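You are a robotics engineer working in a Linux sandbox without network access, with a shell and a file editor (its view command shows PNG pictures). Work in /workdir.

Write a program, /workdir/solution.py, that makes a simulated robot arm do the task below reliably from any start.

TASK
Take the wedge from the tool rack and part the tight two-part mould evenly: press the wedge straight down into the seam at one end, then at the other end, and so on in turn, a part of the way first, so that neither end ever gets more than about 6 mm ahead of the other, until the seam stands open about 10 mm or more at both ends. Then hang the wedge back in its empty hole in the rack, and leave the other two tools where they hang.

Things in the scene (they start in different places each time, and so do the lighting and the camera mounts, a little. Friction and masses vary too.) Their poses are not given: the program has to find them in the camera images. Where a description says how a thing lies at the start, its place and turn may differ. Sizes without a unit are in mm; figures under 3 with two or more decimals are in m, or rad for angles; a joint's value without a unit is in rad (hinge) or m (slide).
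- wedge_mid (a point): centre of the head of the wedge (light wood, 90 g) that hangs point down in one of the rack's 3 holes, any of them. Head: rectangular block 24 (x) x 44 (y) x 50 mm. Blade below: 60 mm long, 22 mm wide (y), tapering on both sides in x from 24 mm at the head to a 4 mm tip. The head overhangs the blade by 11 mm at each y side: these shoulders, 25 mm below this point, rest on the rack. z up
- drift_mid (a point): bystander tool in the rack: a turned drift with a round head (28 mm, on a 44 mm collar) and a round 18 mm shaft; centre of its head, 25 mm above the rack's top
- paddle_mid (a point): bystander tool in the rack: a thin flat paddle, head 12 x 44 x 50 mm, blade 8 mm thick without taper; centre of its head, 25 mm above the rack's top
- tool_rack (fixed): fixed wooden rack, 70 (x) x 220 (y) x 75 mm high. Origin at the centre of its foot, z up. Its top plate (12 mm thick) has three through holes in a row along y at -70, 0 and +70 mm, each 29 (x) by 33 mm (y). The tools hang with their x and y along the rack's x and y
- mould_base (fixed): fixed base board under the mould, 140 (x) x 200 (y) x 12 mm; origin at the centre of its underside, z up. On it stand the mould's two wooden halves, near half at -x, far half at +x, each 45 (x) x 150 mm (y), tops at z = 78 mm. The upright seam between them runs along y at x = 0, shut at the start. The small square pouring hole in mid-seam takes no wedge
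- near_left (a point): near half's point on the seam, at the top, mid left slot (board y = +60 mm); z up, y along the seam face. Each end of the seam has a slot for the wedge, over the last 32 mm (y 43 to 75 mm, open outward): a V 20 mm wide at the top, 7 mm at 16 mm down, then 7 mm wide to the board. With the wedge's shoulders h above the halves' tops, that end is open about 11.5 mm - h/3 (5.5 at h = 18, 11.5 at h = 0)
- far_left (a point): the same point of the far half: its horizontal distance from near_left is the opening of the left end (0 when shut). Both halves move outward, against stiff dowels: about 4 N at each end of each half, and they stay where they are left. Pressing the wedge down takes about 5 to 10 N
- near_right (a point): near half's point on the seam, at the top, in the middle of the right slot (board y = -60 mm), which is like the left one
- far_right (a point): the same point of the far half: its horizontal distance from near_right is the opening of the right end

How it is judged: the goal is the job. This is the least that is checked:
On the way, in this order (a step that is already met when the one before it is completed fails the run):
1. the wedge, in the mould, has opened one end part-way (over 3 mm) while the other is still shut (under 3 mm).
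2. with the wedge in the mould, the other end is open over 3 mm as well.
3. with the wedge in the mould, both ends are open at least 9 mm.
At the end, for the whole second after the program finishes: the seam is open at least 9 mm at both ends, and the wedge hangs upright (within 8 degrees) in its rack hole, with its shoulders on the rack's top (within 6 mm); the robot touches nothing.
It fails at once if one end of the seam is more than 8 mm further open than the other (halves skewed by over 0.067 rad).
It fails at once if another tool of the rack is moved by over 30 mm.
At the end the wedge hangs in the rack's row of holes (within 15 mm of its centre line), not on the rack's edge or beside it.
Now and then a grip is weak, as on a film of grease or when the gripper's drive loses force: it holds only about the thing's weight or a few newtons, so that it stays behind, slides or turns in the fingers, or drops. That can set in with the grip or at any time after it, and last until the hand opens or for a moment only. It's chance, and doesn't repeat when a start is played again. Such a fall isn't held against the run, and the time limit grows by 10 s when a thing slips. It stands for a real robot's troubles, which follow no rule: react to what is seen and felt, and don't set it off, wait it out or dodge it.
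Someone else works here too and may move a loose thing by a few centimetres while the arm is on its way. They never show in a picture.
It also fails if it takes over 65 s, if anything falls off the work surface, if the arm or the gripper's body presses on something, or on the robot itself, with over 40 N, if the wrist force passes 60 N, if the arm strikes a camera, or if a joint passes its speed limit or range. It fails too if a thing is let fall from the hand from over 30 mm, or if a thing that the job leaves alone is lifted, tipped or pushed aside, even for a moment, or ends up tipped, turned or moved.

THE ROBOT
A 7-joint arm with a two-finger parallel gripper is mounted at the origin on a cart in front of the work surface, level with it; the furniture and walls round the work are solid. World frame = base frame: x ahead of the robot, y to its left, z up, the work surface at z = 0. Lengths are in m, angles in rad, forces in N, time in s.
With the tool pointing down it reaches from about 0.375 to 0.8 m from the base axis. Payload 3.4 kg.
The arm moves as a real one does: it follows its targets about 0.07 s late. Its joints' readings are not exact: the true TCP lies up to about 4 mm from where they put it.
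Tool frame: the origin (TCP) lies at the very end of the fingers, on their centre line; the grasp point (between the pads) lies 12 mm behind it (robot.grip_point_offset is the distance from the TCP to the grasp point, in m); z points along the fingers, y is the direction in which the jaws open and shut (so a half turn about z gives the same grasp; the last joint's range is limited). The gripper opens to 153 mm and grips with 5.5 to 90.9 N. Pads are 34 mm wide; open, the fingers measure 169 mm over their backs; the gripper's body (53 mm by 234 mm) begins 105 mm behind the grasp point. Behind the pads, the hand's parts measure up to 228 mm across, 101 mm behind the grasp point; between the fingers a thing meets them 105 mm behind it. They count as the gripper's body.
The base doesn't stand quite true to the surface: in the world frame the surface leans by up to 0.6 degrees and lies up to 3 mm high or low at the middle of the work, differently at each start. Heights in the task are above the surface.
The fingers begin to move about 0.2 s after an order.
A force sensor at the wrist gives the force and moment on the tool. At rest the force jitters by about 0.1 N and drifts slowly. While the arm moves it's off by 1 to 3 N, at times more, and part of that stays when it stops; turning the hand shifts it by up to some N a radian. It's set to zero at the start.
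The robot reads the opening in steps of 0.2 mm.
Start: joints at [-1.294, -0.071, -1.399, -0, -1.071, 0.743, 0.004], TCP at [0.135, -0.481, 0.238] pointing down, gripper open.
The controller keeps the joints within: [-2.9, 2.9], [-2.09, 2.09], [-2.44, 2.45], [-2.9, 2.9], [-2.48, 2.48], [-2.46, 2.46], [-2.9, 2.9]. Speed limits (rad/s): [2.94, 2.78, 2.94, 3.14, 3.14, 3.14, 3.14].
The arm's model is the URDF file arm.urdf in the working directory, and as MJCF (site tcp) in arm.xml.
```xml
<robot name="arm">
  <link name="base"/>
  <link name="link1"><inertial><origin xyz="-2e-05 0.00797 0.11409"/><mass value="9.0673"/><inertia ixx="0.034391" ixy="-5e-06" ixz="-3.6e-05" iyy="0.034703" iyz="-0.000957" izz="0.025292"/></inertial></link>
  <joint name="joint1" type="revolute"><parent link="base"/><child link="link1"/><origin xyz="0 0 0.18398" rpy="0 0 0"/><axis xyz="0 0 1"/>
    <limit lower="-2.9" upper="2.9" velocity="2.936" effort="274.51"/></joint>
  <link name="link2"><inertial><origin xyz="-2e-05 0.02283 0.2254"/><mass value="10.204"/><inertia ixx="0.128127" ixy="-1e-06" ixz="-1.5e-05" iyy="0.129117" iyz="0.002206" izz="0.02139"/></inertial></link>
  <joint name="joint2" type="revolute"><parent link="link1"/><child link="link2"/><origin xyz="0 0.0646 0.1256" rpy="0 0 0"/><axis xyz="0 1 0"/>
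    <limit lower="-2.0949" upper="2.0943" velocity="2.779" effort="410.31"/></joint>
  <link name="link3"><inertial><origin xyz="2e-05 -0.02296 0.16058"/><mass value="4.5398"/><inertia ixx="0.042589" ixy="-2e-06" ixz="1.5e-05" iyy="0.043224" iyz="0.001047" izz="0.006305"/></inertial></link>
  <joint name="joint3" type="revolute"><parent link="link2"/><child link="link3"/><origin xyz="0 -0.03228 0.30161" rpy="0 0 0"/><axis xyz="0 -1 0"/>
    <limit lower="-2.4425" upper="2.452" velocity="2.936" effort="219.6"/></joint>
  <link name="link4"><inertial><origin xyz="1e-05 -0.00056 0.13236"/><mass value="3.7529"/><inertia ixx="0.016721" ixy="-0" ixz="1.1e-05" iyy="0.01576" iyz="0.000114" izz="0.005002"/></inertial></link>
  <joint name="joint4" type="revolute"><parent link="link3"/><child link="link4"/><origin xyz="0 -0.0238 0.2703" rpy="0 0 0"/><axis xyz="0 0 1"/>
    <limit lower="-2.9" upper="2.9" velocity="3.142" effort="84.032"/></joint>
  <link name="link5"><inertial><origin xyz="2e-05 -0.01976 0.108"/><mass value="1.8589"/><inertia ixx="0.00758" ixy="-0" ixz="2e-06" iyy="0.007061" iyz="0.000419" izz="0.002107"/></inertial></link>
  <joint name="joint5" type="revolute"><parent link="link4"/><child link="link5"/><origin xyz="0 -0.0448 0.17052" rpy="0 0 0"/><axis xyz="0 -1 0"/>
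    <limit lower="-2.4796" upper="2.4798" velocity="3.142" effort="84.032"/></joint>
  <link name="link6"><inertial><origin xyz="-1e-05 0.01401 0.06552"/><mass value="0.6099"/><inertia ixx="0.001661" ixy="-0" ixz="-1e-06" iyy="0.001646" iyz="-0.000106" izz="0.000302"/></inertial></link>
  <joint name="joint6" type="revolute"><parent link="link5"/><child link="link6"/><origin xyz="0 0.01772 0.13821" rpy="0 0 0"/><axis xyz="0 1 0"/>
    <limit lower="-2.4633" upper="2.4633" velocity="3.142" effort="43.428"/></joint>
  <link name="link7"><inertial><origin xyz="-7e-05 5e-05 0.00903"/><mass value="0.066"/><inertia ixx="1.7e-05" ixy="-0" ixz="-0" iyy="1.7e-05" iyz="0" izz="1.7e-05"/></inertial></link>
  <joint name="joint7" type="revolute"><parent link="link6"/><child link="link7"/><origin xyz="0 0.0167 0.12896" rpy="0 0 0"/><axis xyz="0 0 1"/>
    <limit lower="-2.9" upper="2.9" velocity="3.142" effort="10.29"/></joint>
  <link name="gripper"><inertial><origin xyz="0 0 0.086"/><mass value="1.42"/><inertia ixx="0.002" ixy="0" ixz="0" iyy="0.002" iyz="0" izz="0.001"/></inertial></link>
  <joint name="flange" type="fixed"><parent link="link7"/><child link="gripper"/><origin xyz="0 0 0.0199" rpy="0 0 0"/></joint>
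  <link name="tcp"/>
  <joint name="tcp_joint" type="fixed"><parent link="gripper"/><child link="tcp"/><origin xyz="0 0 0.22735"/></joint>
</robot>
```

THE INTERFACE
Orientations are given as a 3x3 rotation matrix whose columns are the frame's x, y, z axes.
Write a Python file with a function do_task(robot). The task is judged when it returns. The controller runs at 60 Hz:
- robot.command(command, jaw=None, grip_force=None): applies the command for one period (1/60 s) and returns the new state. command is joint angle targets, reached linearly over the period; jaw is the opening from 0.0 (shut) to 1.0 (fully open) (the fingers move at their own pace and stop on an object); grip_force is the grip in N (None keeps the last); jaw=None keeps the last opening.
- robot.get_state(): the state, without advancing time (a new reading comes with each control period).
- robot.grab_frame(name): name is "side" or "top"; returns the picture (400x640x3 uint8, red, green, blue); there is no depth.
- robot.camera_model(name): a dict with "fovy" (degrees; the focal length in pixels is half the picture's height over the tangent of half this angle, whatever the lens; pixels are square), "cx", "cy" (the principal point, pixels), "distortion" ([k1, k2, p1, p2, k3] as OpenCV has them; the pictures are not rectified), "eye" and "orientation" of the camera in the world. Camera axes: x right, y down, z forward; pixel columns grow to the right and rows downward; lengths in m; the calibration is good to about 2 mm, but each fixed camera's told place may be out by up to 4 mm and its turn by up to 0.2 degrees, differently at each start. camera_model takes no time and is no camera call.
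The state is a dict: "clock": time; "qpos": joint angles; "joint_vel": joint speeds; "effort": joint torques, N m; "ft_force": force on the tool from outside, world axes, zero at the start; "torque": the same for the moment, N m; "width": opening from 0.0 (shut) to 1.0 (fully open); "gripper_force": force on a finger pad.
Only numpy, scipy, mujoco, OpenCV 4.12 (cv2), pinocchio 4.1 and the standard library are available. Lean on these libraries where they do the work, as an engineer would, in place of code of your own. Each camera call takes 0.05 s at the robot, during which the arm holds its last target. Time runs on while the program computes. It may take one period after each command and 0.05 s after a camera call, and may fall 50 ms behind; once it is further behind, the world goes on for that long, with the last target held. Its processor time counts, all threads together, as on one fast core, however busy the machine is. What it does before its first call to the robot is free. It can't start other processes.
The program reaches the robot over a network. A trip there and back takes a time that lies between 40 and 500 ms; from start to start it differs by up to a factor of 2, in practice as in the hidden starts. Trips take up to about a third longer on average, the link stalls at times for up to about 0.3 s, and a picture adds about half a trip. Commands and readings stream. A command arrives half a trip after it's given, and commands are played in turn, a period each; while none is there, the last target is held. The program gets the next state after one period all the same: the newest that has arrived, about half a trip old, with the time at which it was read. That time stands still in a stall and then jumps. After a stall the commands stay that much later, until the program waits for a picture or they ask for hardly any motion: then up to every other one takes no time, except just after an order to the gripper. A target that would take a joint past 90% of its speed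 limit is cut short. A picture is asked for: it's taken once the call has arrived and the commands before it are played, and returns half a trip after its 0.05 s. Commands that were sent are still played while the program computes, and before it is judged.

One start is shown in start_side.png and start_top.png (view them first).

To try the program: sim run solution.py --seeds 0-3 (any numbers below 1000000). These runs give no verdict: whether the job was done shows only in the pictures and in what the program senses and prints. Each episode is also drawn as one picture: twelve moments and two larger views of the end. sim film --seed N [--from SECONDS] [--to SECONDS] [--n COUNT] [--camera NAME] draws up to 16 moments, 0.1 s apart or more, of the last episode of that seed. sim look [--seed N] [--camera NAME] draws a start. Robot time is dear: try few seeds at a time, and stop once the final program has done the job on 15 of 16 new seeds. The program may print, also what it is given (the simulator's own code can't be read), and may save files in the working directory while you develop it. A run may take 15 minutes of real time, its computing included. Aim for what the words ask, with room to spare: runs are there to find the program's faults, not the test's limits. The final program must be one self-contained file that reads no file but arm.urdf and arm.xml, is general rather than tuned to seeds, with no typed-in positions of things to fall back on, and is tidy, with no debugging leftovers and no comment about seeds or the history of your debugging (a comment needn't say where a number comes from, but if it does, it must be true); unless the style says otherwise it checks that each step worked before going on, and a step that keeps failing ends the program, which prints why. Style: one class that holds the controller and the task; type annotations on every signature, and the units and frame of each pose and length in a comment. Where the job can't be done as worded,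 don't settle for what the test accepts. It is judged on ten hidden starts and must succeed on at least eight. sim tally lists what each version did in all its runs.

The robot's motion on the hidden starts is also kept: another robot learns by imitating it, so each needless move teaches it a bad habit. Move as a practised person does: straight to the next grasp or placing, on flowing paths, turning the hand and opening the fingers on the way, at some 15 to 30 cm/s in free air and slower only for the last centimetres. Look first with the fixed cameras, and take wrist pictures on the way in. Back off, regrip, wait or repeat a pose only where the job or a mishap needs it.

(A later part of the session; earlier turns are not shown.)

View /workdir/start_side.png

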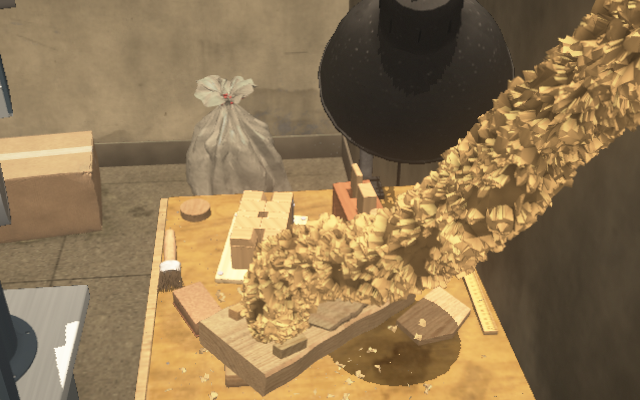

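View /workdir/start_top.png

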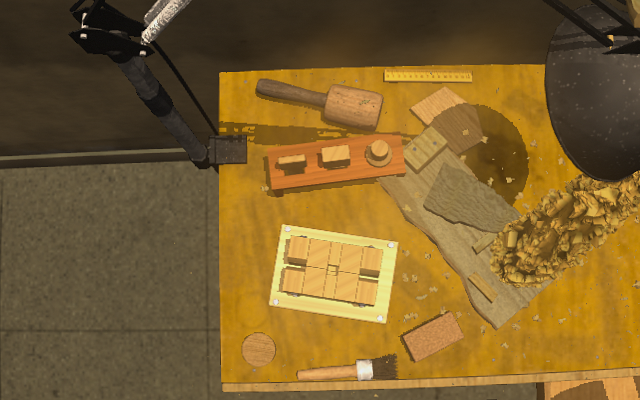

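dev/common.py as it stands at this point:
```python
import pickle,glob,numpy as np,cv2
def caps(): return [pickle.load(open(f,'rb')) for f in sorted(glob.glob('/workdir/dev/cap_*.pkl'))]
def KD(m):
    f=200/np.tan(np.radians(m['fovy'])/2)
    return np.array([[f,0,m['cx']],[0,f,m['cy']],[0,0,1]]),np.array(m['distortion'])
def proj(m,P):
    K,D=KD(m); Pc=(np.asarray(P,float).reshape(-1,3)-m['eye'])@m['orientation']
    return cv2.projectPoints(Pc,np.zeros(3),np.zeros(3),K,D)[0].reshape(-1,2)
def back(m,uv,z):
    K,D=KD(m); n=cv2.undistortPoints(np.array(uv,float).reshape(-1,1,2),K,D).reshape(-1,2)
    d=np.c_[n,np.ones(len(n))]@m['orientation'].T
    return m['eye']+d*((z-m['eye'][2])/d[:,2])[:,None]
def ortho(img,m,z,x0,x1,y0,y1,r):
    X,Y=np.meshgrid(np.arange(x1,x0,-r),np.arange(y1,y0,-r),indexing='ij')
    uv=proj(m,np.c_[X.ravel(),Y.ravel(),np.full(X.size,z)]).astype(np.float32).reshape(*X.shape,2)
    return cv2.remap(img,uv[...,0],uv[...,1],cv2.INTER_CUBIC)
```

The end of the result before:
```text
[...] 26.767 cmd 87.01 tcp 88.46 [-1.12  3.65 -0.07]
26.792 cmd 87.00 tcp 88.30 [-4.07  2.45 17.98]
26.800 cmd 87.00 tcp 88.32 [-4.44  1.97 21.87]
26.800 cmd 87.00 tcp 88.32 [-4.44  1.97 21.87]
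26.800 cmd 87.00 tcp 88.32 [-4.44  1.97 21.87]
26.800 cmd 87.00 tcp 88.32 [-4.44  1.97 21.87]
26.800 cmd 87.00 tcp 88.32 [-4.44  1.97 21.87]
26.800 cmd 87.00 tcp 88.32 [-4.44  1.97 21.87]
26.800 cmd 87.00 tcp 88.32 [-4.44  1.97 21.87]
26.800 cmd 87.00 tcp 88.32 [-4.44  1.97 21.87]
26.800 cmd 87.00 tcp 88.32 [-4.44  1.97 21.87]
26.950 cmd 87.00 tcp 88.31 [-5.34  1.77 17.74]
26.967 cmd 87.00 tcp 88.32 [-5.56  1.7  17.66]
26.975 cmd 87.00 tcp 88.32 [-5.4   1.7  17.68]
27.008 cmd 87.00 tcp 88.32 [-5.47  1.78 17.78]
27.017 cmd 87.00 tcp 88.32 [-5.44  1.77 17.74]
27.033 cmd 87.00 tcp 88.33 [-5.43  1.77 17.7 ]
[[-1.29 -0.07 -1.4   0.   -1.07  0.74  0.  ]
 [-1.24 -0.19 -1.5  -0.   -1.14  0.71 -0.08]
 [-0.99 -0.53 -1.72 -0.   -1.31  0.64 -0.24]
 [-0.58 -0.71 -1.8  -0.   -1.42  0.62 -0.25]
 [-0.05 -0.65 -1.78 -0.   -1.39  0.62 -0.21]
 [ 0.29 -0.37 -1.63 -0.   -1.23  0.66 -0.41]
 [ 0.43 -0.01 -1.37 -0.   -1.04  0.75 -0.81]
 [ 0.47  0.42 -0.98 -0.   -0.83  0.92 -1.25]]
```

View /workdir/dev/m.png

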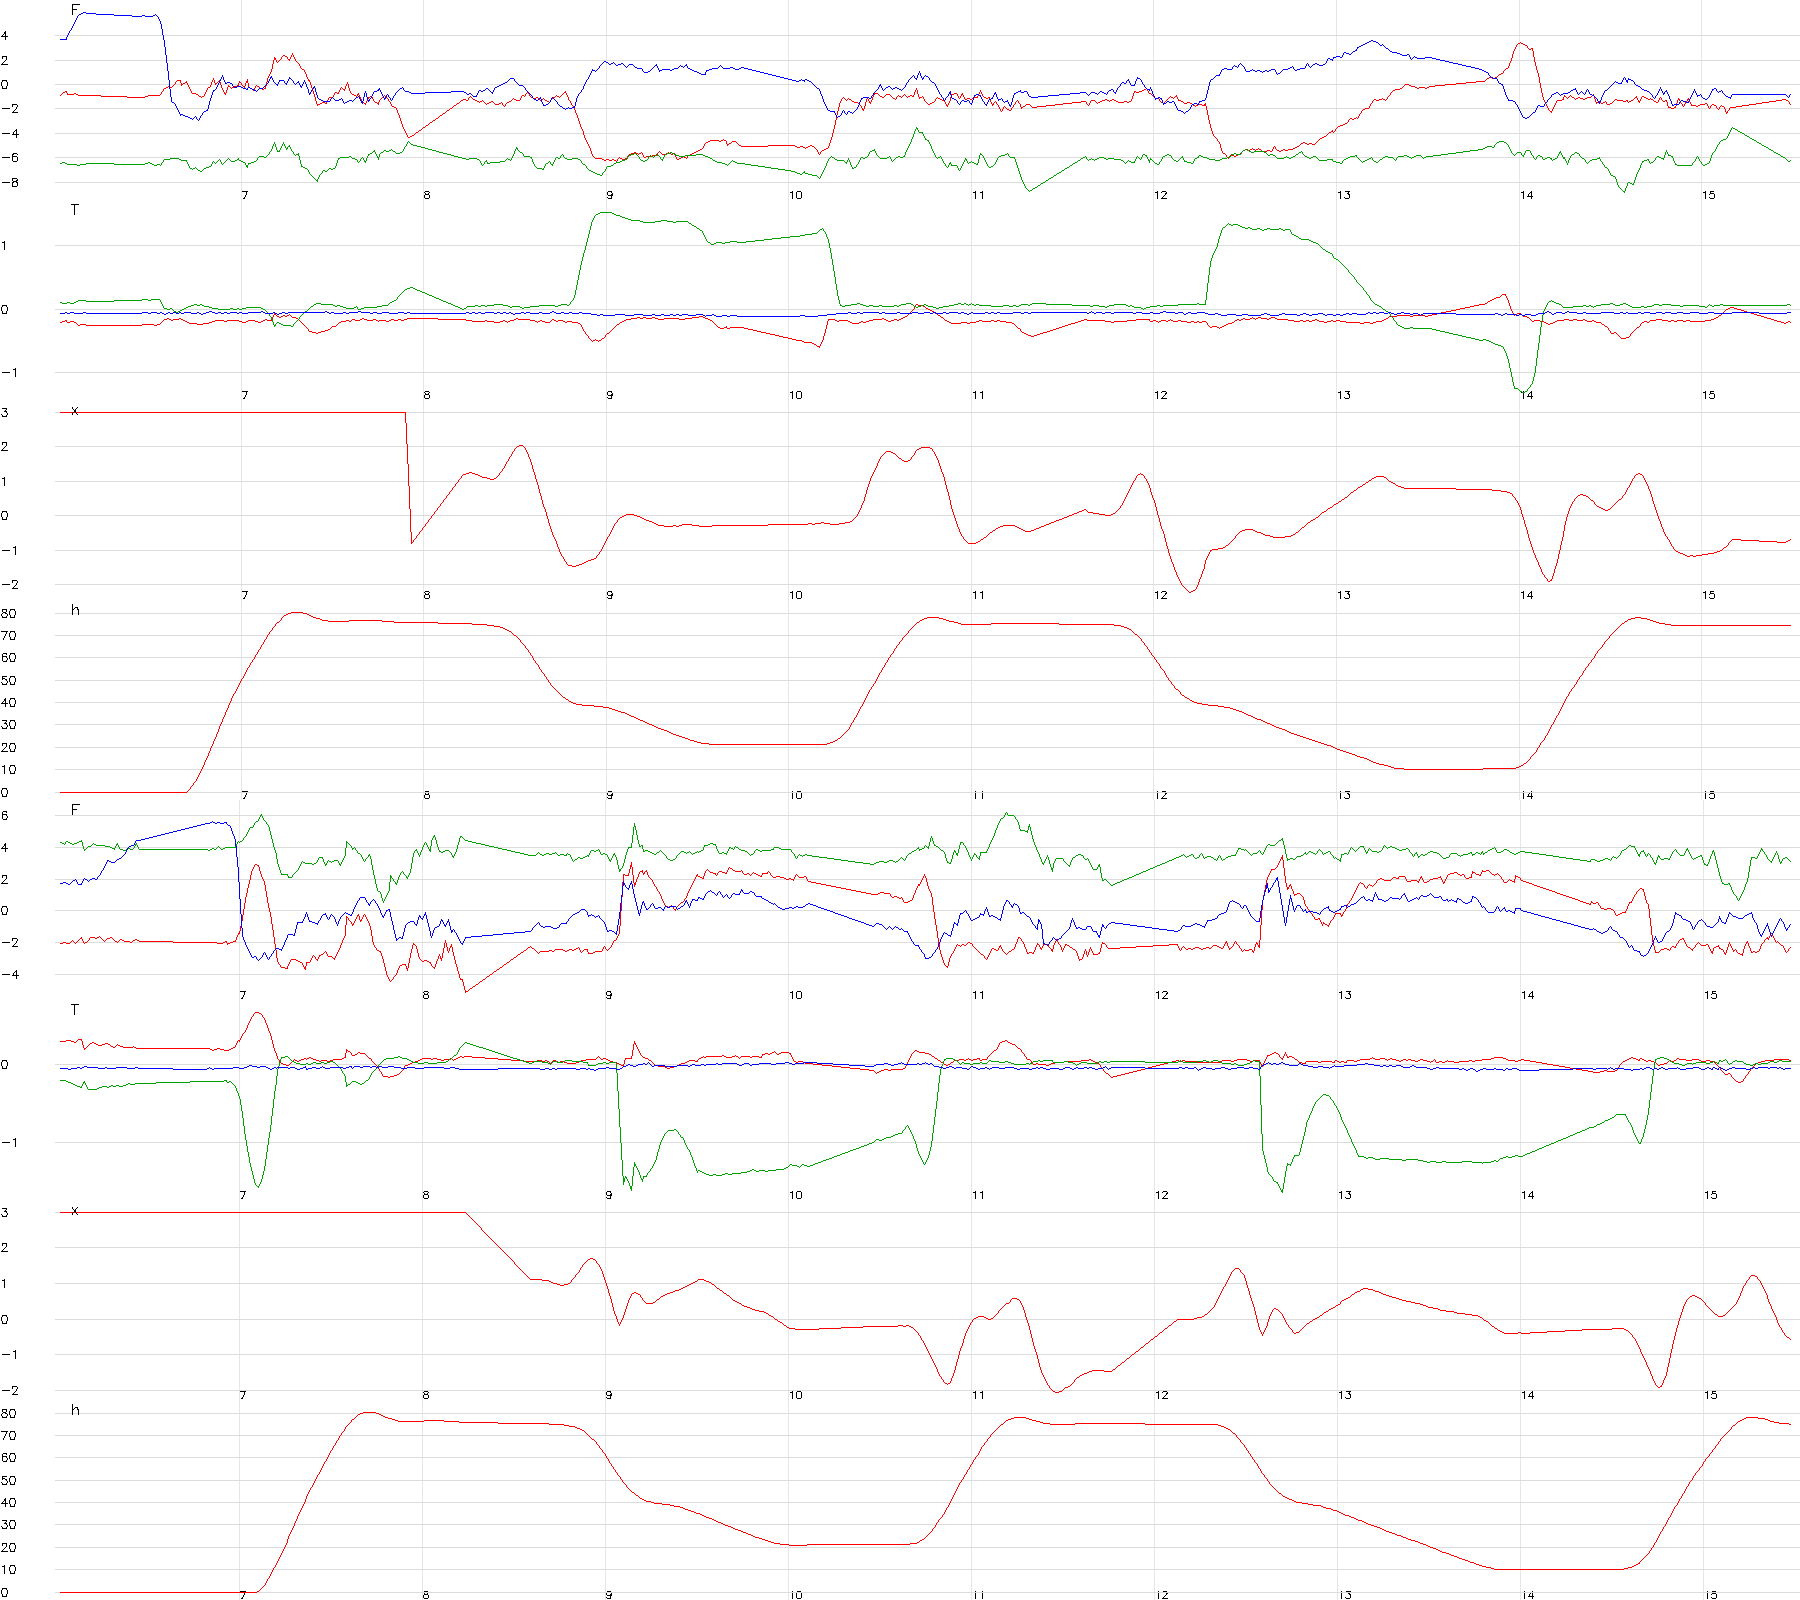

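```bash
cd /workdir; cat > solution.py <<'E'
"""Part a two-piece mould evenly with a wedge from the tool rack, then hang the wedge back.

Units are metres, radians, newtons and seconds unless a comment says otherwise.
A pose is a 4x4 matrix. Frames:
  world  the robot's base frame
  scene  the world as the top camera sees it; the arm's own readings differ from it by `bias`
  mould  centre of the base board's underside, seam along y, z up
  rack   centre of the rack's foot, holes along y, z up
  wedge  middle of the plane of its shoulders, blade along -z, tapering in x
  hand   at the TCP, jaws along x, fingers pointing along -z
"""
import itertools
from typing import Any, Callable

import cv2
import mujoco
import numpy as np
from scipy.spatial.transform import Rotation

Array = np.ndarray
View = dict[str, Array]                 # an undistorted picture, its colour channels and its camera
Outline = tuple[Array, Array]           # points on a thing's edges (m) and their outward normals
Leg = tuple[Array, float]               # hand pose (scene frame) and the speed towards it (m/s)

MM = 1e-3
PERIOD = 1 / 60                         # s
X, Y, Z = np.eye(3)

# The things, in m, each in its own frame.
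BOARD, BOARD_TOP, MOULD_TOP = (0.140, 0.200), 0.012, 0.078
SLOT_Y = 0.061                          # the blade's place in a slot, a little outward of the middle
FULL_GAP, TAPER = 0.0115, 3.0           # gap with the shoulders down; blade travel per unit of gap
RACK, RACK_TOP, PLATE = (0.070, 0.220), 0.075, 0.012
HOLES_Y = (-0.070, 0.0, 0.070)
HEAD, HEAD_HEIGHT, BLADE_LENGTH = (0.024, 0.044), 0.050, 0.060
HEAD_CORNERS = np.array(list(itertools.product((-12, 12), (-22, 22), (0, 50)))) * MM
BLADE_CORNERS = np.array([(s * x, y, z) for x, z in ((12, 0), (2, -60))
                          for s in (-1, 1) for y in (-11, 11)]) * MM

# The hand.
TOOL_IN_HAND = np.array([[0.0, -1, 0], [-1, 0, 0], [0, 0, -1]])
JAW_RANGE, PAD_WIDTH = 0.153, 0.034     # m
GRIP_HEIGHT = 0.013                     # m, TCP above the shoulders
SOFT_GRIP, FIRM_GRIP = 8.0, 20.0        # N

# The job.
GAP_STEP, GAP_GOAL = 0.0040, 0.0110     # m, most that an end is driven ahead; final gap
HOVER = BLADE_LENGTH + 0.010            # m, shoulders above a top with the tip just clear of it
CARRY = BLADE_LENGTH + 0.018            # m, the same while travelling


def frame(x: float = 0, y: float = 0, z: float = 0, yaw: float = 0, pitch: float = 0, roll: float = 0) -> Array:
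    """The pose with this place (m) and these intrinsic z-y-x angles (rad)."""
    pose = np.eye(4)
    pose[:3, :3] = Rotation.from_euler("ZYX", (yaw, pitch, roll)).as_matrix()
    pose[:3, 3] = x, y, z
    return pose


def coordinates(pose: Array) -> Array:
    """The inverse of `frame`, with the yaw in the turn that the last joint covers."""
    angles = Rotation.from_matrix(pose[:3, :3]).as_euler("ZYX")
    angles[0] -= 2 * np.pi * (angles[0] > 2.0)
    return np.r_[pose[:3, 3], angles]


def place(pose: Array, points: Array) -> Array:
    """Points (m) of the frame `pose`, in its parent frame."""
    return points @ pose[:3, :3].T + pose[:3, 3]


def project(view: View, points: Array) -> Array:
    """Pixels of scene points (m)."""
    rays = (points - view["eye"]) @ view["lens"].T
    return rays[..., :2] / rays[..., 2:]


def sample(view: View, channel: str, points: Array) -> Array:
    """A channel's values where the scene points (m) appear."""
    pixels = project(view, points).astype(np.float32)
    values = cv2.remap(view[channel], pixels.reshape(-1, pixels.shape[-2], 2), None,
                       cv2.INTER_LINEAR, borderMode=cv2.BORDER_REPLICATE)
    return values.reshape(pixels.shape[:-1] + view[channel].shape[2:])


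def edge_steps(view: View, channel: str, pose: Array, outline: Outline, shifts: Array) -> Array:
    """Inside minus outside along an outline at `pose` (scene), for each shift (m, its own frame)."""
    points, normals = outline
    inside, outside = (sample(view, channel, place(pose, points + shifts[:, None] + side * normals))
                       for side in (-1.5 * MM, 1.5 * MM))
    return inside - outside


def peak(places: Array, scores: Array) -> Array:
    """The best-scoring of the places (m), refined by its neighbours."""
    near = np.linalg.norm((places - places[scores.argmax()]).reshape(len(places), -1), axis=1) < 2.5 * MM
    weights = near * np.clip(scores - scores.max() + 0.2 * np.ptp(scores[near]), 0, None) + near * 1e-9
    return weights @ places / weights.sum()


def segments(edges: list[tuple[Any, Any, Array]]) -> Outline:
    """The outline made of straight edges, each given by its ends (m) and its normal."""
    points = [np.linspace(a, b, int(np.linalg.norm(np.subtract(a, b)) / (2 * MM)) + 1)[1:-1] for a, b, _ in edges]
    return np.vstack(points), np.vstack([np.tile(e[2], (len(p), 1)) for e, p in zip(edges, points)])


def rectangle(size: tuple[float, float], top: float, bottoms: tuple[float, float] = (0, 0),
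              eye: Array = np.zeros(3)) -> Outline:
    """A block's outline (m). A side that faces `eye` (the block's frame) ends at its bottom."""
    edges = []
    for axis, side in itertools.product((0, 1), (-1, 1)):
        normal, along = side * (X, Y)[axis], (Y, X)[axis] * size[1 - axis] / 2
        middle = normal * size[axis] / 2 + Z * (bottoms[axis] if eye @ normal > size[axis] / 2 else top)
        edges.append((middle - along, middle + along, normal))
    return segments(edges)


def search_rectangle(view: View, channel: str, size: tuple[float, float], height: float) -> Array:
    """Rough pose (scene, on the surface) of the level rectangle (m) that stands out most in a channel."""
    step = 4 * MM
    ticks = np.arange(-100, 101) * step
    grid = np.stack(np.meshgrid(ticks, ticks, [height], indexing="ij"), -1)[:, :, 0]
    axis = view["lens"][2]
    centre = view["eye"] + axis * (height - view["eye"][2]) / axis[2]
    half_x, half_y = np.round(np.array(size) / 2 / step).astype(int)
    found = []
    for yaw in np.radians(np.arange(-45, 46, 3)):
        points = place(frame(*centre[:2], yaw=yaw), grid)
        plan = sample(view, channel, points)
        fall_x, fall_y = (np.clip(np.roll(plan, 1, a) - np.roll(plan, -1, a), -0.2, 0.2) for a in (0, 1))
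        fall_x, fall_y = cv2.blur(fall_x, (2 * half_y - 1, 1)), cv2.blur(fall_y, (1, 2 * half_x - 1))
        sides = np.array([np.roll(fall_x, -half_x, 0), -np.roll(fall_x, half_x, 0),
                          np.roll(fall_y, -half_y, 1), -np.roll(fall_y, half_y, 1)])
        score = sides.mean(0) + sides.min(0)
        best = np.unravel_index(score.argmax(), score.shape)
        found.append((score[best], *points[best][:2], yaw))
    _, x, y, yaw = max(found)
    return frame(x, y, yaw=yaw)


def fit_outline(view: View, channel: str, pose: Array, outline: Outline,
                reaches: tuple[int, ...] = (7, 3, 3)) -> tuple[Array, float]:
    """Slide and turn `pose` (scene) onto edges within `reaches` (mm); also the share of the outline seen."""
    points, normals = outline
    jacobian = np.c_[normals[:, :2], np.cross(points, normals)[:, 2]]
    for reach in reaches:
        offsets = np.arange(-reach - 1, reach + 1.1, 0.5) * MM
        profiles = sample(view, channel, place(pose, points[:, None] + normals[:, None] * offsets[:, None]))
        falls, offsets = profiles[:, :-4] - profiles[:, 4:], offsets[2:-2]
        strength = falls.max(1)
        near = abs(offsets - offsets[falls.argmax(1), None]) < 2 * MM
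        weights = near * np.clip(falls - 0.6 * strength[:, None], 0, None) + 1e-9
        misses = weights @ offsets / weights.sum(1)
        move = np.zeros(3)
        for scale in (4 * MM, 2 * MM, MM, MM):
            trust = np.sqrt(np.clip(strength / 0.08, 0, 1) / (1 + ((misses - jacobian @ move) / scale) ** 2))
            move = np.linalg.lstsq(jacobian * trust[:, None], misses * trust, rcond=None)[0]
        pose = pose @ frame(*move[:2], yaw=move[2])
    return pose, float(np.mean((abs(misses - jacobian @ move) < 1.2 * MM) & (strength > 0.04)))


def find_block(view: View, name: str, channel: str, size: tuple[float, float], top: float,
               bottoms: tuple[float, float]) -> Array:
    """Pose (scene) of a fixed block of this size (m) in the top view."""
    rough = search_rectangle(view, channel, size, top)
    eye = place(np.linalg.inv(rough), view["eye"])
    pose, seen = fit_outline(view, channel, rough, rectangle(size, top, bottoms, eye))
    if seen < 0.55:
        raise RuntimeError(f"the {name} was not found")
    return pose


def find_hanging_wedge(view: View, rack: Array) -> tuple[Array, Array]:
    """Poses (scene) of the wedge and of the middle of its hole, from the shapes of the tools' heads."""
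    top = RACK_TOP + HEAD_HEIGHT
    angles = np.linspace(0, 2 * np.pi, 40, endpoint=False)
    circle = np.c_[np.cos(angles), np.sin(angles), 0 * angles]
    wedge_paddle_drift = rectangle(HEAD, top), rectangle((0.012, 0.044), top), (0.014 * circle + top * Z, circle)
    shifts = np.array(list(itertools.product(range(-4, 5), range(-6, 7), [0]))) * MM
    scores = np.array([[np.clip(edge_steps(view, "light", rack @ frame(y=y), shape, shifts) / 0.3, -1, 1).mean(1)
                        for y in HOLES_Y] for shape in wedge_paddle_drift])
    hole = max(itertools.permutations(range(3)), key=lambda order: scores.max(2)[range(3), order].sum())[0]
    if scores[0, hole].max() < 0.4:
        raise RuntimeError("no wedge was found in the rack")
    centre = rack @ frame(y=HOLES_Y[hole])
    wedge, _ = fit_outline(view, "light", centre @ frame(*shifts[scores[0, hole].argmax()]),
                           wedge_paddle_drift[0], (2, 2))
    return wedge @ frame(z=RACK_TOP), centre @ frame(z=RACK_TOP)


def mould_offset(view: View, mould: Array) -> Array:
    """How far (m, scene) the side view shows the shut mould from where the top view put it."""
    edges = [((-70, -100, 12), (-70, 100, 12), X)]
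    for s in (-1, 1):
        edges += [((45 * s, -75, 78), (45 * s, 75, 78), X), ((45 * s, -75, 14), (45 * s, -75, 78), X)]
        for end in (-1, 1):
            edges += [((10 * s, 75 * end, 78), (45 * s, 75 * end, 78), Z),
                      ((10 * s, 43 * end, 78), (10 * s, 75 * end, 78), X)]
    outline = segments([(np.multiply(a, MM), np.multiply(b, MM), normal) for a, b, normal in edges])
    shifts = np.array(list(itertools.product(range(-16, 17), [0], range(-16, 17)))) * MM
    contrast = np.linalg.norm(edge_steps(view, "log", mould, outline, shifts), axis=-1)
    return mould[:3, :3] @ peak(shifts, np.tanh(contrast / 0.3).mean(1))


def wood_share(view: View, tint: Array) -> Array:
    """How much each pixel looks like wood of this tint (green/red, blue/green), from 0 to 1."""
    alike = np.exp(-np.sum(((view["tint"] - tint) / (0.075, 0.10)) ** 4, axis=-1))
    glaring = (view["rgb"][..., 0] > 240) & (view["pale"] > tint[1] - 0.08)
    return np.maximum(alike, glaring).astype(np.float32)


def sight_held_wedge(view: View, empty: View, wedge: Array, mould: Array) -> tuple[float, list[float]]:
    """Where the side view shows the held wedge, relative to its expected pose `wedge` (scene).

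    Returns its shift along its own x (m), and how much higher (m) its head and its blade appear,
    for those of the two that stand out from what is behind them in the picture `empty`.
    """
    face = np.array([(x, -22, z) for x in range(-4, 5, 2) for z in range(-10, 30, 2)]) * MM
    lit = sample(view, "rgb", place(wedge, face))[:, 0] > 60
    if not lit.any():
        return 0.0, []
    tint = np.median(sample(view, "tint", place(wedge, face))[lit], axis=0)
    view["wood"] = wood_share(view, tint)
    sides = segments([((s * 0.012, -PAD_WIDTH / 2, 0.018), (s * 0.012, -PAD_WIDTH / 2, 0.040), s * X)
                      for s in (-1, 1)])
    shifts = np.outer(np.arange(-12, 12.1, 0.5) * MM, X)
    across = peak(shifts, edge_steps(view, "wood", wedge, sides, shifts).mean(1))[0]

    # Wood counts for the wedge and background against it; the lamp, the fingers and wood behind say nothing.
    mute = cv2.dilate(((wood_share(empty, tint) > 0.5) & (view["wood"] > 0.5)
                       | (view["rgb"][..., 0] < 55) | (view["pale"] > tint[1] + 0.22)).astype(np.uint8), None)
    halves = np.array(list(itertools.product((-55, 55), (-75, 75), (12, 78)))) * MM
    cv2.fillConvexPoly(mute, cv2.convexHull(project(view, place(mould, halves)).round().astype(np.int32)), 1)
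    view["vote"] = (2 * view["wood"] - 1) * (1 - mute)
    wedge = wedge @ frame(x=across)
    eye = place(np.linalg.inv(wedge), view["eye"])
    plane = np.stack(np.meshgrid(np.arange(-25, 26), [0], np.arange(-120, 111), indexing="ij"), -1)[:, 0] * MM
    votes = sample(view, "vote", place(wedge, plane))
    shape = np.zeros((51, 231), np.float32)
    for corners in (HEAD_CORNERS, BLADE_CORNERS):
        flat = eye + (corners - eye) * (eye[1] / (eye[1] - corners[:, 1]))[:, None]
        cv2.fillConvexPoly(shape, cv2.convexHull((flat[:, [2, 0]] / MM + (120, 25)).round().astype(np.int32)), 1)
    rises, seen = np.arange(-40, 36), []
    for part, least in ((plane[..., 2] > 0.025, 15.0), (plane[..., 2] < -0.003, 10.0)):
        scores = np.array([np.sum(np.roll(shape, rise, 1) * votes * part) for rise in rises])
        if scores.max() - scores[abs(rises - rises[scores.argmax()]) >= 5].max() > least:
            seen.append(float(peak(rises * MM, scores)))
    return float(across), seen
E
cat > dev/t1.py <<'E'
import sys; sys.path.insert(0,'/workdir')
from solution import *
import pickle,glob,time
def mv(picture,model):
    f=200/np.tan(np.radians(model['fovy'])/2); K=np.array([[f,0,model['cx']],[0,f,model['cy']],[0,0,1]])
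    rgb=cv2.undistort(picture,K,model['distortion']).astype(np.float32)+1; r,g,b=cv2.split(rgb); log=np.log(rgb)
    return dict(rgb=rgb,log=log,eye=model['eye'].copy(),lens=K@model['orientation'].T,pale=b/g,tint=cv2.merge([g/r,b/g]),light=log[...,1],red=-g/r-.6*np.clip((g-b)/np.maximum(r-b,8),0,1))
np.set_printoptions(precision=2,suppress=True)
if __name__=='__main__':
  from common import caps
  for c in caps():
    v=mv(c['top'],c['top_m']); t=time.process_time()
    m=find_block(v,'m','pale',BOARD,BOARD_TOP,(0,0)); r=find_block(v,'r','red',RACK,RACK_TOP,(.063,0)); w,h=find_hanging_wedge(v,r)
    o=mould_offset(mv(c['side'],c['side_m']),m)
    print(coordinates(m)[:4]*1e3,coordinates(r)[:4]*1e3,coordinates(np.linalg.inv(h)@w)[:4]*1e3,o*1e3,time.process_time()-t)
  for f in sorted(glob.glob('run_*.pkl')):
    d=pickle.load(open(f,'rb')); m=frame(*d['m'][:2],yaw=d['m'][2]); e=mv(d['side'],d['side_m']); o=mould_offset(e,m); e['eye']-=o
    for tag,side,top,tcp,cmd in d['pics'][2:9:2]:
        v=mv(side,d['side_m']); v['eye']-=o
        for dz in (0,-.015,.02):
          t=time.process_time(); a,s=sight_held_wedge(v,e,frame(*tcp,yaw=d['m'][2])@frame(z=-.013+dz),m); print(tag,dz,round(a*1e3,1),np.array(s)*1e3,round(time.process_time()-t,3))
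E
cd dev; python t1.py
```

```text
[ 456.66  231.38    0.   -244.88] [636.33 244.39   0.    87.62] [-0.14 -0.43 -0.    1.41] [-3.66  0.91  2.  ] 0.28922952199999996
[ 460.32  250.13    0.   -203.09] [625.89 242.5    0.    51.08] [-1.24 -0.3   0.    4.43] [ 3.01 -0.62 -4.86] 0.13979982499999988
[ 417.63  186.68    0.   -205.44] [ 627.46  234.22    0.   -176.17] [ -0.28  -0.33   0.   -21.59] [-2.1   0.44  0.94] 0.1373042630000001
[ 450.28  288.46    0.   -192.05] [622.66 241.61   0.   167.02] [ 0.14 -0.92  0.   -5.9 ] [ 6.45 -1.25 -4.87] 0.141100985
[425.36 204.83   0.   -42.56] [624.17 245.31   0.   -72.32] [-0.55 -0.6  -0.   -1.85] [-1.    0.04  0.6 ] 0.13893878400000004
[439.31 181.4    0.    66.87] [633.92 225.46   0.   168.41] [-0.09 -0.32  0.   -4.46] [3.08 0.21 0.58] 0.139065043
[429.69 181.07   0.   -61.51] [642.18 226.75   0.   -65.67] [-0.53  0.03  0.   -4.41] [ 3.77 -0.23  5.75] 0.135583609
[ 455.77  237.01    0.   -135.42] [613.93 242.66   0.   128.62] [-1.03 -0.56  0.    1.53] [-4.24  0.58  0.64] 0.1354306519999997
hover 0 -1.8 [-1.83  4.03] 0.037
hover -0.015 -2.3 [12.21 18.57] 0.035
hover 0.02 -2.3 [-21.79 -15.8 ] 0.034
hover0 0 1.6 [-1.03] 0.035
hover0 -0.015 1.4 [14.] 0.035
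hover0 0.02 1.3 [-20.] 0.034
hover1 0 3.9 [3.   6.59] 0.036
hover1 -0.015 4.0 [17.01 21.07] 0.036
hover1 0.02 4.5 [-17.03 -13.29] 0.035
hover2 0 1.4 [-1.16] 0.035
hover2 -0.015 1.5 [13.94] 0.035
hover2 0.02 1.3 [-20.15] 0.034
hover 0 -9.0 [4.24] 0.042
hover -0.015 -8.3 [19.23] 0.043
hover 0.02 -7.6 [-16.] 0.039
hover0 0 -6.0 [-4.42] 0.039
hover0 -0.015 -5.8 [10.64] 0.041
hover0 0.02 -5.5 [-23.46] 0.04
hover1 0 -3.1 [4.7] 0.04
hover1 -0.015 -2.5 [20.] 0.04
hover1 0.02 -2.3 [-15.35] 0.04
hover2 0 -5.9 [-4.02] 0.039
hover2 -0.015 -5.5 [11.] 0.039
hover2 0.02 -5.4 [-23.11] 0.038
```

```bash
cd /workdir; python - <<'E'
s=open('solution.py').read()
s=s[:s.index('def wood_share')]+'''def wood_votes(view: View, empty: View, tint: Array, mould: Array) -> Array:
    """Per pixel: +1 for wood of this tint (green/red, blue/green), -1 for what `empty` shows there.

    The dark lamp, the bluish fingers and places with wood behind them, such as the mould, give 0.
    """
    span = tint - empty["tint"]
    contrast = np.sum(span ** 2, axis=-1) + 1e-6
    share = np.clip(np.sum((view["tint"] - empty["tint"]) * span, axis=-1) / contrast, 0, 1)
    share[(view["rgb"][..., 0] > 240) & (empty["rgb"][..., 0] < 225)] = 1
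    mute = ((contrast < 0.06 ** 2) | (view["rgb"][..., 0] < 55) | (view["pale"] > tint[1] + 0.22)).astype(np.uint8)
    halves = np.array(list(itertools.product((-56, 56), (-78, 78), (12, 80)))) * MM
    cv2.fillConvexPoly(mute, cv2.convexHull(project(view, place(mould, halves)).round().astype(np.int32)), 1)
    return ((2 * share - 1) * (1 - mute)).astype(np.float32)


def sight_held_wedge(view: View, empty: View, wedge: Array, mould: Array) -> tuple[float, list[float]]:
    """Where the side view shows the held wedge, relative to its expected pose `wedge` (scene).

    Returns its shift along its own x (m), and how much higher (m) its head and its blade appear,
    for those of the two that stand out from what is behind them in the picture `empty`.
    """
    sides = segments([((s * 0.012, -PAD_WIDTH / 2, 0.018), (s * 0.012, -PAD_WIDTH / 2, 0.040), s * X)
                      for s in (-1, 1)])
    shifts = np.outer(np.arange(-12, 12.1, 0.5) * MM, X)
    across = peak(shifts, edge_steps(view, "warm", wedge, sides, shifts).mean(1))[0]
    wedge = wedge @ frame(x=across)
    face = place(wedge, np.array(list(itertools.product(range(-4, 5, 2), [-22], range(-10, 30, 2)))) * MM)
    wooden = sample(view, "warm", face) > 25
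    if wooden.mean() < 0.1:
        return 0.0, []
    view["votes"] = wood_votes(view, empty, np.median(sample(view, "tint", face)[wooden], axis=0), mould)

    # Compare the votes with the wedge's silhouette, both drawn in its x-z plane at 0.5 mm a cell.
    cell, corner = 0.5 * MM, np.array([-0.120, -0.025])
    z, x = np.meshgrid(corner[0] + np.arange(460) * cell, corner[1] + np.arange(101) * cell)
    votes = sample(view, "votes", place(wedge, np.stack([x, 0 * x, z], -1)))
    eye = place(np.linalg.inv(wedge), view["eye"])
    shape = np.zeros_like(votes)
    for corners in (HEAD_CORNERS, BLADE_CORNERS):
        flat = eye + (corners - eye) * (eye[1] / (eye[1] - corners[:, 1]))[:, None]
        cv2.fillConvexPoly(shape, cv2.convexHull(((flat[:, [2, 0]] - corner) / cell).round().astype(np.int32)), 1)
    rises, seen = np.arange(-40, 36) * MM, []
    for part in (z > 0.025, z < -0.003):
        area = votes * part * (cell / MM) ** 2
        scores = np.array([np.sum(np.roll(shape, round(rise / cell), 1) * area) for rise in rises])
        if scores.max() - scores[abs(rises - rises[scores.argmax()]) > 5.5 * MM].max() > 12:
            seen.append(float(peak(rises, scores)))
    return float(across), seen


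class MouldParter:
    """The arm's controller and the task."""

    def __init__(self, robot: Any) -> None:
        self.model = mujoco.MjModel.from_xml_path("arm.xml")
        self.data = mujoco.MjData(self.model)
        self.robot = robot
        self.state = robot.get_state()
        self.rest = np.array(self.state["qpos"])            # rad, the posture that the arm stays near
        self.joints = self.rest.copy()                      # rad, the last joint targets
        self.target = coordinates(self.forward(self.rest))  # the hand's last target (world)
        self.bias = np.zeros(3)                             # m, world minus scene
        self.jaw, self.grip = 1.0, SOFT_GRIP                # share of the jaws' range; N
        self.zero = np.zeros(6)                             # N and N m, the wrist sensor's free reading
        self.side_offset = np.zeros(3)                      # m, side camera's error against the scene
        self.mould = self.rack = self.hole = np.eye(4)      # poses (scene); `hole` is on the rack's top
        self.empty: dict[str, View] = {}                    # both views before the arm came in
        self.in_hand: Array | None = None                   # the wedge's pose (hand frame) while held
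        self.gaps = {-1: 0.0, 1: 0.0}                       # m, the sure opening of the right and left ends

    # Senses

    def look(self, name: str) -> View:
        """Take a picture, undistort it and derive colour channels that shadows hardly change."""
        picture, model = self.robot.grab_frame(name), self.robot.camera_model(name)
        self.state = self.robot.get_state()
        focal = picture.shape[0] / 2 / np.tan(np.radians(model["fovy"]) / 2)
        matrix = np.array([[focal, 0, model["cx"]], [0, focal, model["cy"]], [0, 0, 1]])
        rgb = cv2.undistort(picture, matrix, np.asarray(model["distortion"], float)).astype(np.float32) + 1
        r, g, b = cv2.split(rgb)
        log = np.log(rgb)
        return {"eye": np.asarray(model["eye"]) - self.side_offset * (name == "side"),
                "lens": matrix @ np.asarray(model["orientation"]).T,
                "rgb": rgb, "log": log, "light": log[..., 1].copy(), "tint": cv2.merge([g / r, b / g]),
                "pale": b / g, "warm": r - b, "red": -g / r - 0.6 * np.clip((g - b) / np.maximum(r - b, 8), 0, 1)}

    def forward(self, joints: Array) -> Array:
        """The hand's pose (world) at these joint angles (rad)."""
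        self.data.qpos[:] = joints
        mujoco.mj_kinematics(self.model, self.data)
        pose, tcp = np.eye(4), self.data.site("tcp")
        pose[:3, :3], pose[:3, 3] = tcp.xmat.reshape(3, 3) @ TOOL_IN_HAND, tcp.xpos
        return pose

    def hand(self) -> Array:
        """The hand's measured pose (scene)."""
        return frame(*-self.bias) @ self.forward(self.state["qpos"])

    def aim(self) -> Array:
        """The hand's commanded pose (scene)."""
        return frame(*-self.bias) @ frame(*self.target)

    def width(self) -> float:
        """The jaws' opening (m)."""
        return self.state["width"] * JAW_RANGE

    def wrench(self) -> Array:
        """Force (N) and moment (N m) on the hand since the last `tare`, in world axes."""
        return np.r_[self.state["ft_force"], self.state["torque"]] - self.zero

    def tare(self) -> None:
        """Take the present wrist reading as that of a free hand."""
        self.zero = self.zero + self.wrench()

    def lost(self) -> bool:
        """Whether the jaws have shut on the place where the wedge's head was."""
        return self.in_hand is not None and self.width() < HEAD[0] - 5 * MM

    # Motion

    def solve(self, pose: Array, joints: Array) -> Array:
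        """Joint angles (rad) near `joints` that put the hand at the nearby `pose` (world)."""
        jacobian = np.zeros((6, 7))
        for pull in (0.05, 0.0):
            now = self.forward(joints)
            mujoco.mj_comPos(self.model, self.data)
            mujoco.mj_jacSite(self.model, self.data, jacobian[:3], jacobian[3:], self.model.site("tcp").id)
            error = np.r_[pose[:3, 3] - now[:3, 3], Rotation.from_matrix(pose[:3, :3] @ now[:3, :3].T).as_rotvec()]
            relax = pull * np.array([0, 1, 1, 3, 1, 1, 0]) * (self.rest - joints)
            joints = joints + relax + np.linalg.pinv(jacobian) @ (error - jacobian @ relax)
        return joints

    def step(self, target: Array) -> None:
        """Command the hand to these coordinates (world) for one period."""
        self.target = target
        self.joints = self.solve(frame(*target), self.joints)
        self.state = self.robot.command(self.joints, self.jaw, self.grip)

    def hold(self, seconds: float, until: Callable[[], bool] = lambda: False) -> bool:
        """Keep still for at most this long; whether `until` came true."""
        for _ in range(round(seconds / PERIOD)):
            self.step(self.target)
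            if until():
                return True
        return False

    def give_way(self) -> None:
        """Shift along the jaws' axis away from a one-sided push, which the wrist's moment shows best."""
        axes = frame(*self.target)[:3, :3]
        moment = self.wrench()[3:] @ axes[:, 1]
        speed = np.sign(moment) * np.clip((abs(moment) - 0.35) * 7 * MM, 0, 8 * MM)
        self.bias = self.bias - axes[:, 0] * speed * PERIOD

    def glide(self, legs: list[Leg], blend: float = 0.45, limit: float = 30.0, yielding: bool = False) -> bool:
        """Move along the legs, rounding their corners over `blend` seconds.

        Stops early and returns False if the wedge is lost or the force passes `limit` (N).
        """
        corners, times = [self.target - np.r_[self.bias, 0, 0, 0]], [0.0]
        for pose, speed in legs:
            corners.append(coordinates(pose))
            change = corners[-1] - corners[-2]
            times.append(times[-1] + max(np.linalg.norm(change[:3]) / speed, np.linalg.norm(change[3:]) / 1.3, 1e-4))
        count = round(blend / PERIOD)
        window = np.hanning(count + 2)[1:-1]
        clock = np.arange(1 - count, times[-1] / PERIOD + count) * PERIOD
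        path = np.array([np.convolve(np.interp(clock, times, values), window / window.sum(), "valid")
                         for values in np.array(corners).T]).T
        for point in path[1:]:
            if yielding:
                self.give_way()
            self.step(point + np.r_[self.bias, 0, 0, 0])
            if self.lost() or np.linalg.norm(self.wrench()[:3]) > limit:
                return False
        return True

    def holding(self, wedge: Array) -> Array:
        """The hand's pose (scene) that puts the held wedge at the pose `wedge` (scene)."""
        return wedge @ np.linalg.inv(self.in_hand)

    def height_over(self, seat: Array) -> float:
        """Measured height (m) of the held wedge's shoulders above the pose `seat` (scene)."""
        return float((self.hand() @ self.in_hand)[2, 3] - seat[2, 3])

    def open_jaws(self, opening: float) -> None:
        """Order the jaws to this opening (m); they move while the arm goes on."""
        self.in_hand, self.jaw, self.grip = None, opening / JAW_RANGE, SOFT_GRIP

    def close_jaws(self, thickness: float) -> bool:
        """Close gently, centre the hand on the head and grip; whether it has this thickness (m)."""
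        self.jaw, self.grip = 0.0, SOFT_GRIP
        self.hold(0.15)
        self.tare()
        self.hold(1.0, lambda: self.state["gripper_force"] > 3 or self.width() < thickness + 0.5 * MM)
        for grip in (SOFT_GRIP, FIRM_GRIP):
            self.grip, calm = grip, 0
            for _ in range(60):
                before = self.bias
                self.give_way()
                self.step(self.target + np.r_[self.bias - before, 0, 0, 0])
                calm = calm + 1 if np.linalg.norm(self.bias - before) < 0.02 * MM else 0
                if calm >= 6:
                    break
        return abs(self.width() - thickness) < 2.5 * MM

    # The job

    def slot(self, end: int) -> Array:
        """The wedge's pose (scene) when fully home in the right (-1) or left (+1) slot."""
        return self.mould @ frame(y=end * SLOT_Y, z=MOULD_TOP)

    def survey(self) -> Array:
        """Find the mould, the rack and the wedge's hole; returns the wedge's pose (scene)."""
        top, side = self.look("top"), self.look("side")
        self.mould = find_block(top, "mould", "pale", BOARD, BOARD_TOP, (0, 0))
        self.rack = find_block(top, "rack", "red", RACK, RACK_TOP, (RACK_TOP - PLATE, 0))
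        wedge, self.hole = find_hanging_wedge(top, self.rack)
        self.side_offset = mould_offset(side, self.mould)
        side["eye"] = side["eye"] - self.side_offset
        self.empty = {"top": top, "side": side}
        self.bias = self.side_offset * X / 2  # the two cameras are equally to be trusted in x
        return wedge

    def swing_in(self, wedge: Array) -> list[Leg]:
        """The way from the start to above the wedge, with the arm drawn in as it passes the lamp."""
        start, end = coordinates(self.aim()), coordinates(wedge @ frame(z=HEAD_HEIGHT + 0.075))
        bend = np.r_[0.29 * end[:2] / np.linalg.norm(end[:2]), 0.28, (start[3:] + end[3:]) / 2]
        return [(frame(*((1 - u) ** 2 * start + 2 * u * (1 - u) * bend + u ** 2 * end)), 0.30)
                for u in np.linspace(0, 1, 25)[1:]]

    def grasp(self, wedge: Array, way: list[Leg]) -> bool:
        """Follow `way`, come down over the upright wedge at this pose (scene) and grip its head."""
        self.open_jaws(HEAD[0] + 0.030)
        down = [(wedge @ frame(z=HEAD_HEIGHT + 0.010), 0.20), (wedge @ frame(z=GRIP_HEIGHT), 0.10)]
        if not (self.glide(way + down, blend=0.5) and self.close_jaws(HEAD[0])):
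            return False
        self.in_hand = frame(z=-GRIP_HEIGHT)
        return True

    def carry(self, source: Array, seat: Array) -> bool:
        """Draw the wedge straight out of `source` and bring it just above `seat` (poses, scene)."""
        way = [(source @ frame(z=CARRY), 0.15)]
        for pose in (source, seat):
            if pose is self.hole:  # leave and enter the rack from its front, past the other tools
                way.append((pose @ frame(x=-0.045, z=CARRY), 0.22))
        way.append((seat @ frame(z=HOVER), 0.22))
        self.tare()
        return self.glide([(self.holding(pose), speed) for pose, speed in way])

    def sight(self) -> tuple[float, list[float]]:
        """Look at the held wedge from the side; see `sight_held_wedge`."""
        self.hold(0.05)
        view = self.look("side")
        return sight_held_wedge(view, self.empty["side"], self.hand() @ self.in_hand, self.mould)

    def press(self, end: int, gap: float) -> bool:
        """Press the wedge straight down until this end stands `gap` (m) open; whether it got there."""
        seat = self.slot(end)
        touch, bottom = (FULL_GAP - self.gaps[end]) * TAPER, (FULL_GAP - gap) * TAPER
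        self.tare()
        way = [(seat @ frame(z=touch + 0.010), 0.08), (seat @ frame(z=bottom), 0.035)]
        self.glide([(self.holding(pose), speed) for pose, speed in way], blend=0.4, limit=14.0, yielding=True)
        self.hold(0.1)
        print(f"press {end} {gap*1e3:.1f}: h {self.height_over(seat)*1e3:.1f} want {bottom*1e3:.1f}", self.wrench().round(1), (self.bias*1e3).round(1))
        return not self.lost() and self.height_over(seat) < bottom + 2.5 * MM

    def hang(self) -> bool:
        """Lower the wedge into its hole until the rack bears it; whether it does."""
        self.tare()
        if self.glide([(self.holding(self.hole @ frame(z=0.015)), 0.10), (self.holding(self.hole @ frame(z=0.004)), 0.04)],
                      blend=0.35, limit=8.0, yielding=True):
            self.glide([(self.holding(self.hole @ frame(z=-0.008)), 0.008)], blend=0.1, limit=4.0)
        print(f"hang h {self.height_over(self.hole)*1e3:.1f}", self.wrench().round(1))
        return self.wrench()[2] > 2.0

    def run(self) -> None:
        """Do the job."""
        wedge = self.survey()
        print(self.grasp(wedge, self.swing_in(wedge)), self.wrench().round(1), (self.bias*1e3).round(1))
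        source, end, first = self.hole, -1, True
        while min(self.gaps.values()) < GAP_GOAL:
            if not self.carry(source, self.slot(end)):
                raise RuntimeError("lost in carry")
            across, rises = self.sight()
            print("sight", round(across*1e3, 1), np.round(np.array(rises)*1e3, 1), self.state["clock"])
            if first:
                self.bias = self.bias - self.mould[:3, 0] * across
            if rises and abs(rises[0]) > 0.007:
                raise RuntimeError("slipped")
            first = False
            gap = min(self.gaps[-end] + GAP_STEP, GAP_GOAL)
            if not self.press(end, gap):
                raise RuntimeError("press failed")
            self.gaps[end] = gap
            source, end = self.slot(end), -end
        if not self.carry(source, self.hole) or not self.hang():
            raise RuntimeError("hang failed")
        self.open_jaws(HEAD[0] + 0.020)
        self.hold(1.0, lambda: self.width() > HEAD[0] + 3 * MM)
        self.glide([(self.hole @ frame(z=HEAD_HEIGHT + 0.040), 0.15)])


def do_task(robot: Any) -> None:
    """Do the job, or print why it was given up."""
    try:
        MouldParter(robot).run()
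    except RuntimeError as reason:
        print(f"Stopped: {reason}.")
'''
open('solution.py','w').write(s)
E
sed -i 's/pale=b\/g,/pale=b\/g,warm=r-b,/' dev/t1.py; cd dev; python t1.py | tail -24
```

```text
hover 0 -1.9 [-1.    4.26] 0.014
hover -0.015 -1.9 [13.46 19.  ] 0.013
hover 0.02 -1.5 [-21.   -15.18] 0.013
hover0 0 1.6 [-0.94] 0.013
hover0 -0.015 1.4 [13.58] 0.013
hover0 0.02 1.9 [-20.42] 0.014
hover1 0 4.1 [1.94 6.22] 0.014
hover1 -0.015 4.2 [17.14 21.  ] 0.014
hover1 0.02 4.5 [-17.49 -13.37] 0.013
hover2 0 1.4 [-1.] 0.014
hover2 -0.015 1.4 [13.53] 0.013
hover2 0.02 1.8 [-20.46] 0.013
hover 0 -9.3 [3.91] 0.014
hover -0.015 -9.0 [19.37] 0.014
hover 0.02 -7.6 [-16.29] 0.014
hover0 0 -5.9 [-4.] 0.014
hover0 -0.015 -6.3 [10.44] 0.013
hover0 0.02 -5.0 [-23.8] 0.013
hover1 0 -3.5 [4.11] 0.013
hover1 -0.015 -3.4 [19.54] 0.013
hover1 0.02 -2.1 [-15.52] 0.013
hover2 0 -5.9 [-4.] 0.014
hover2 -0.015 -6.1 [10.51] 0.013
hover2 0.02 -4.9 [-23.6] 0.013
```

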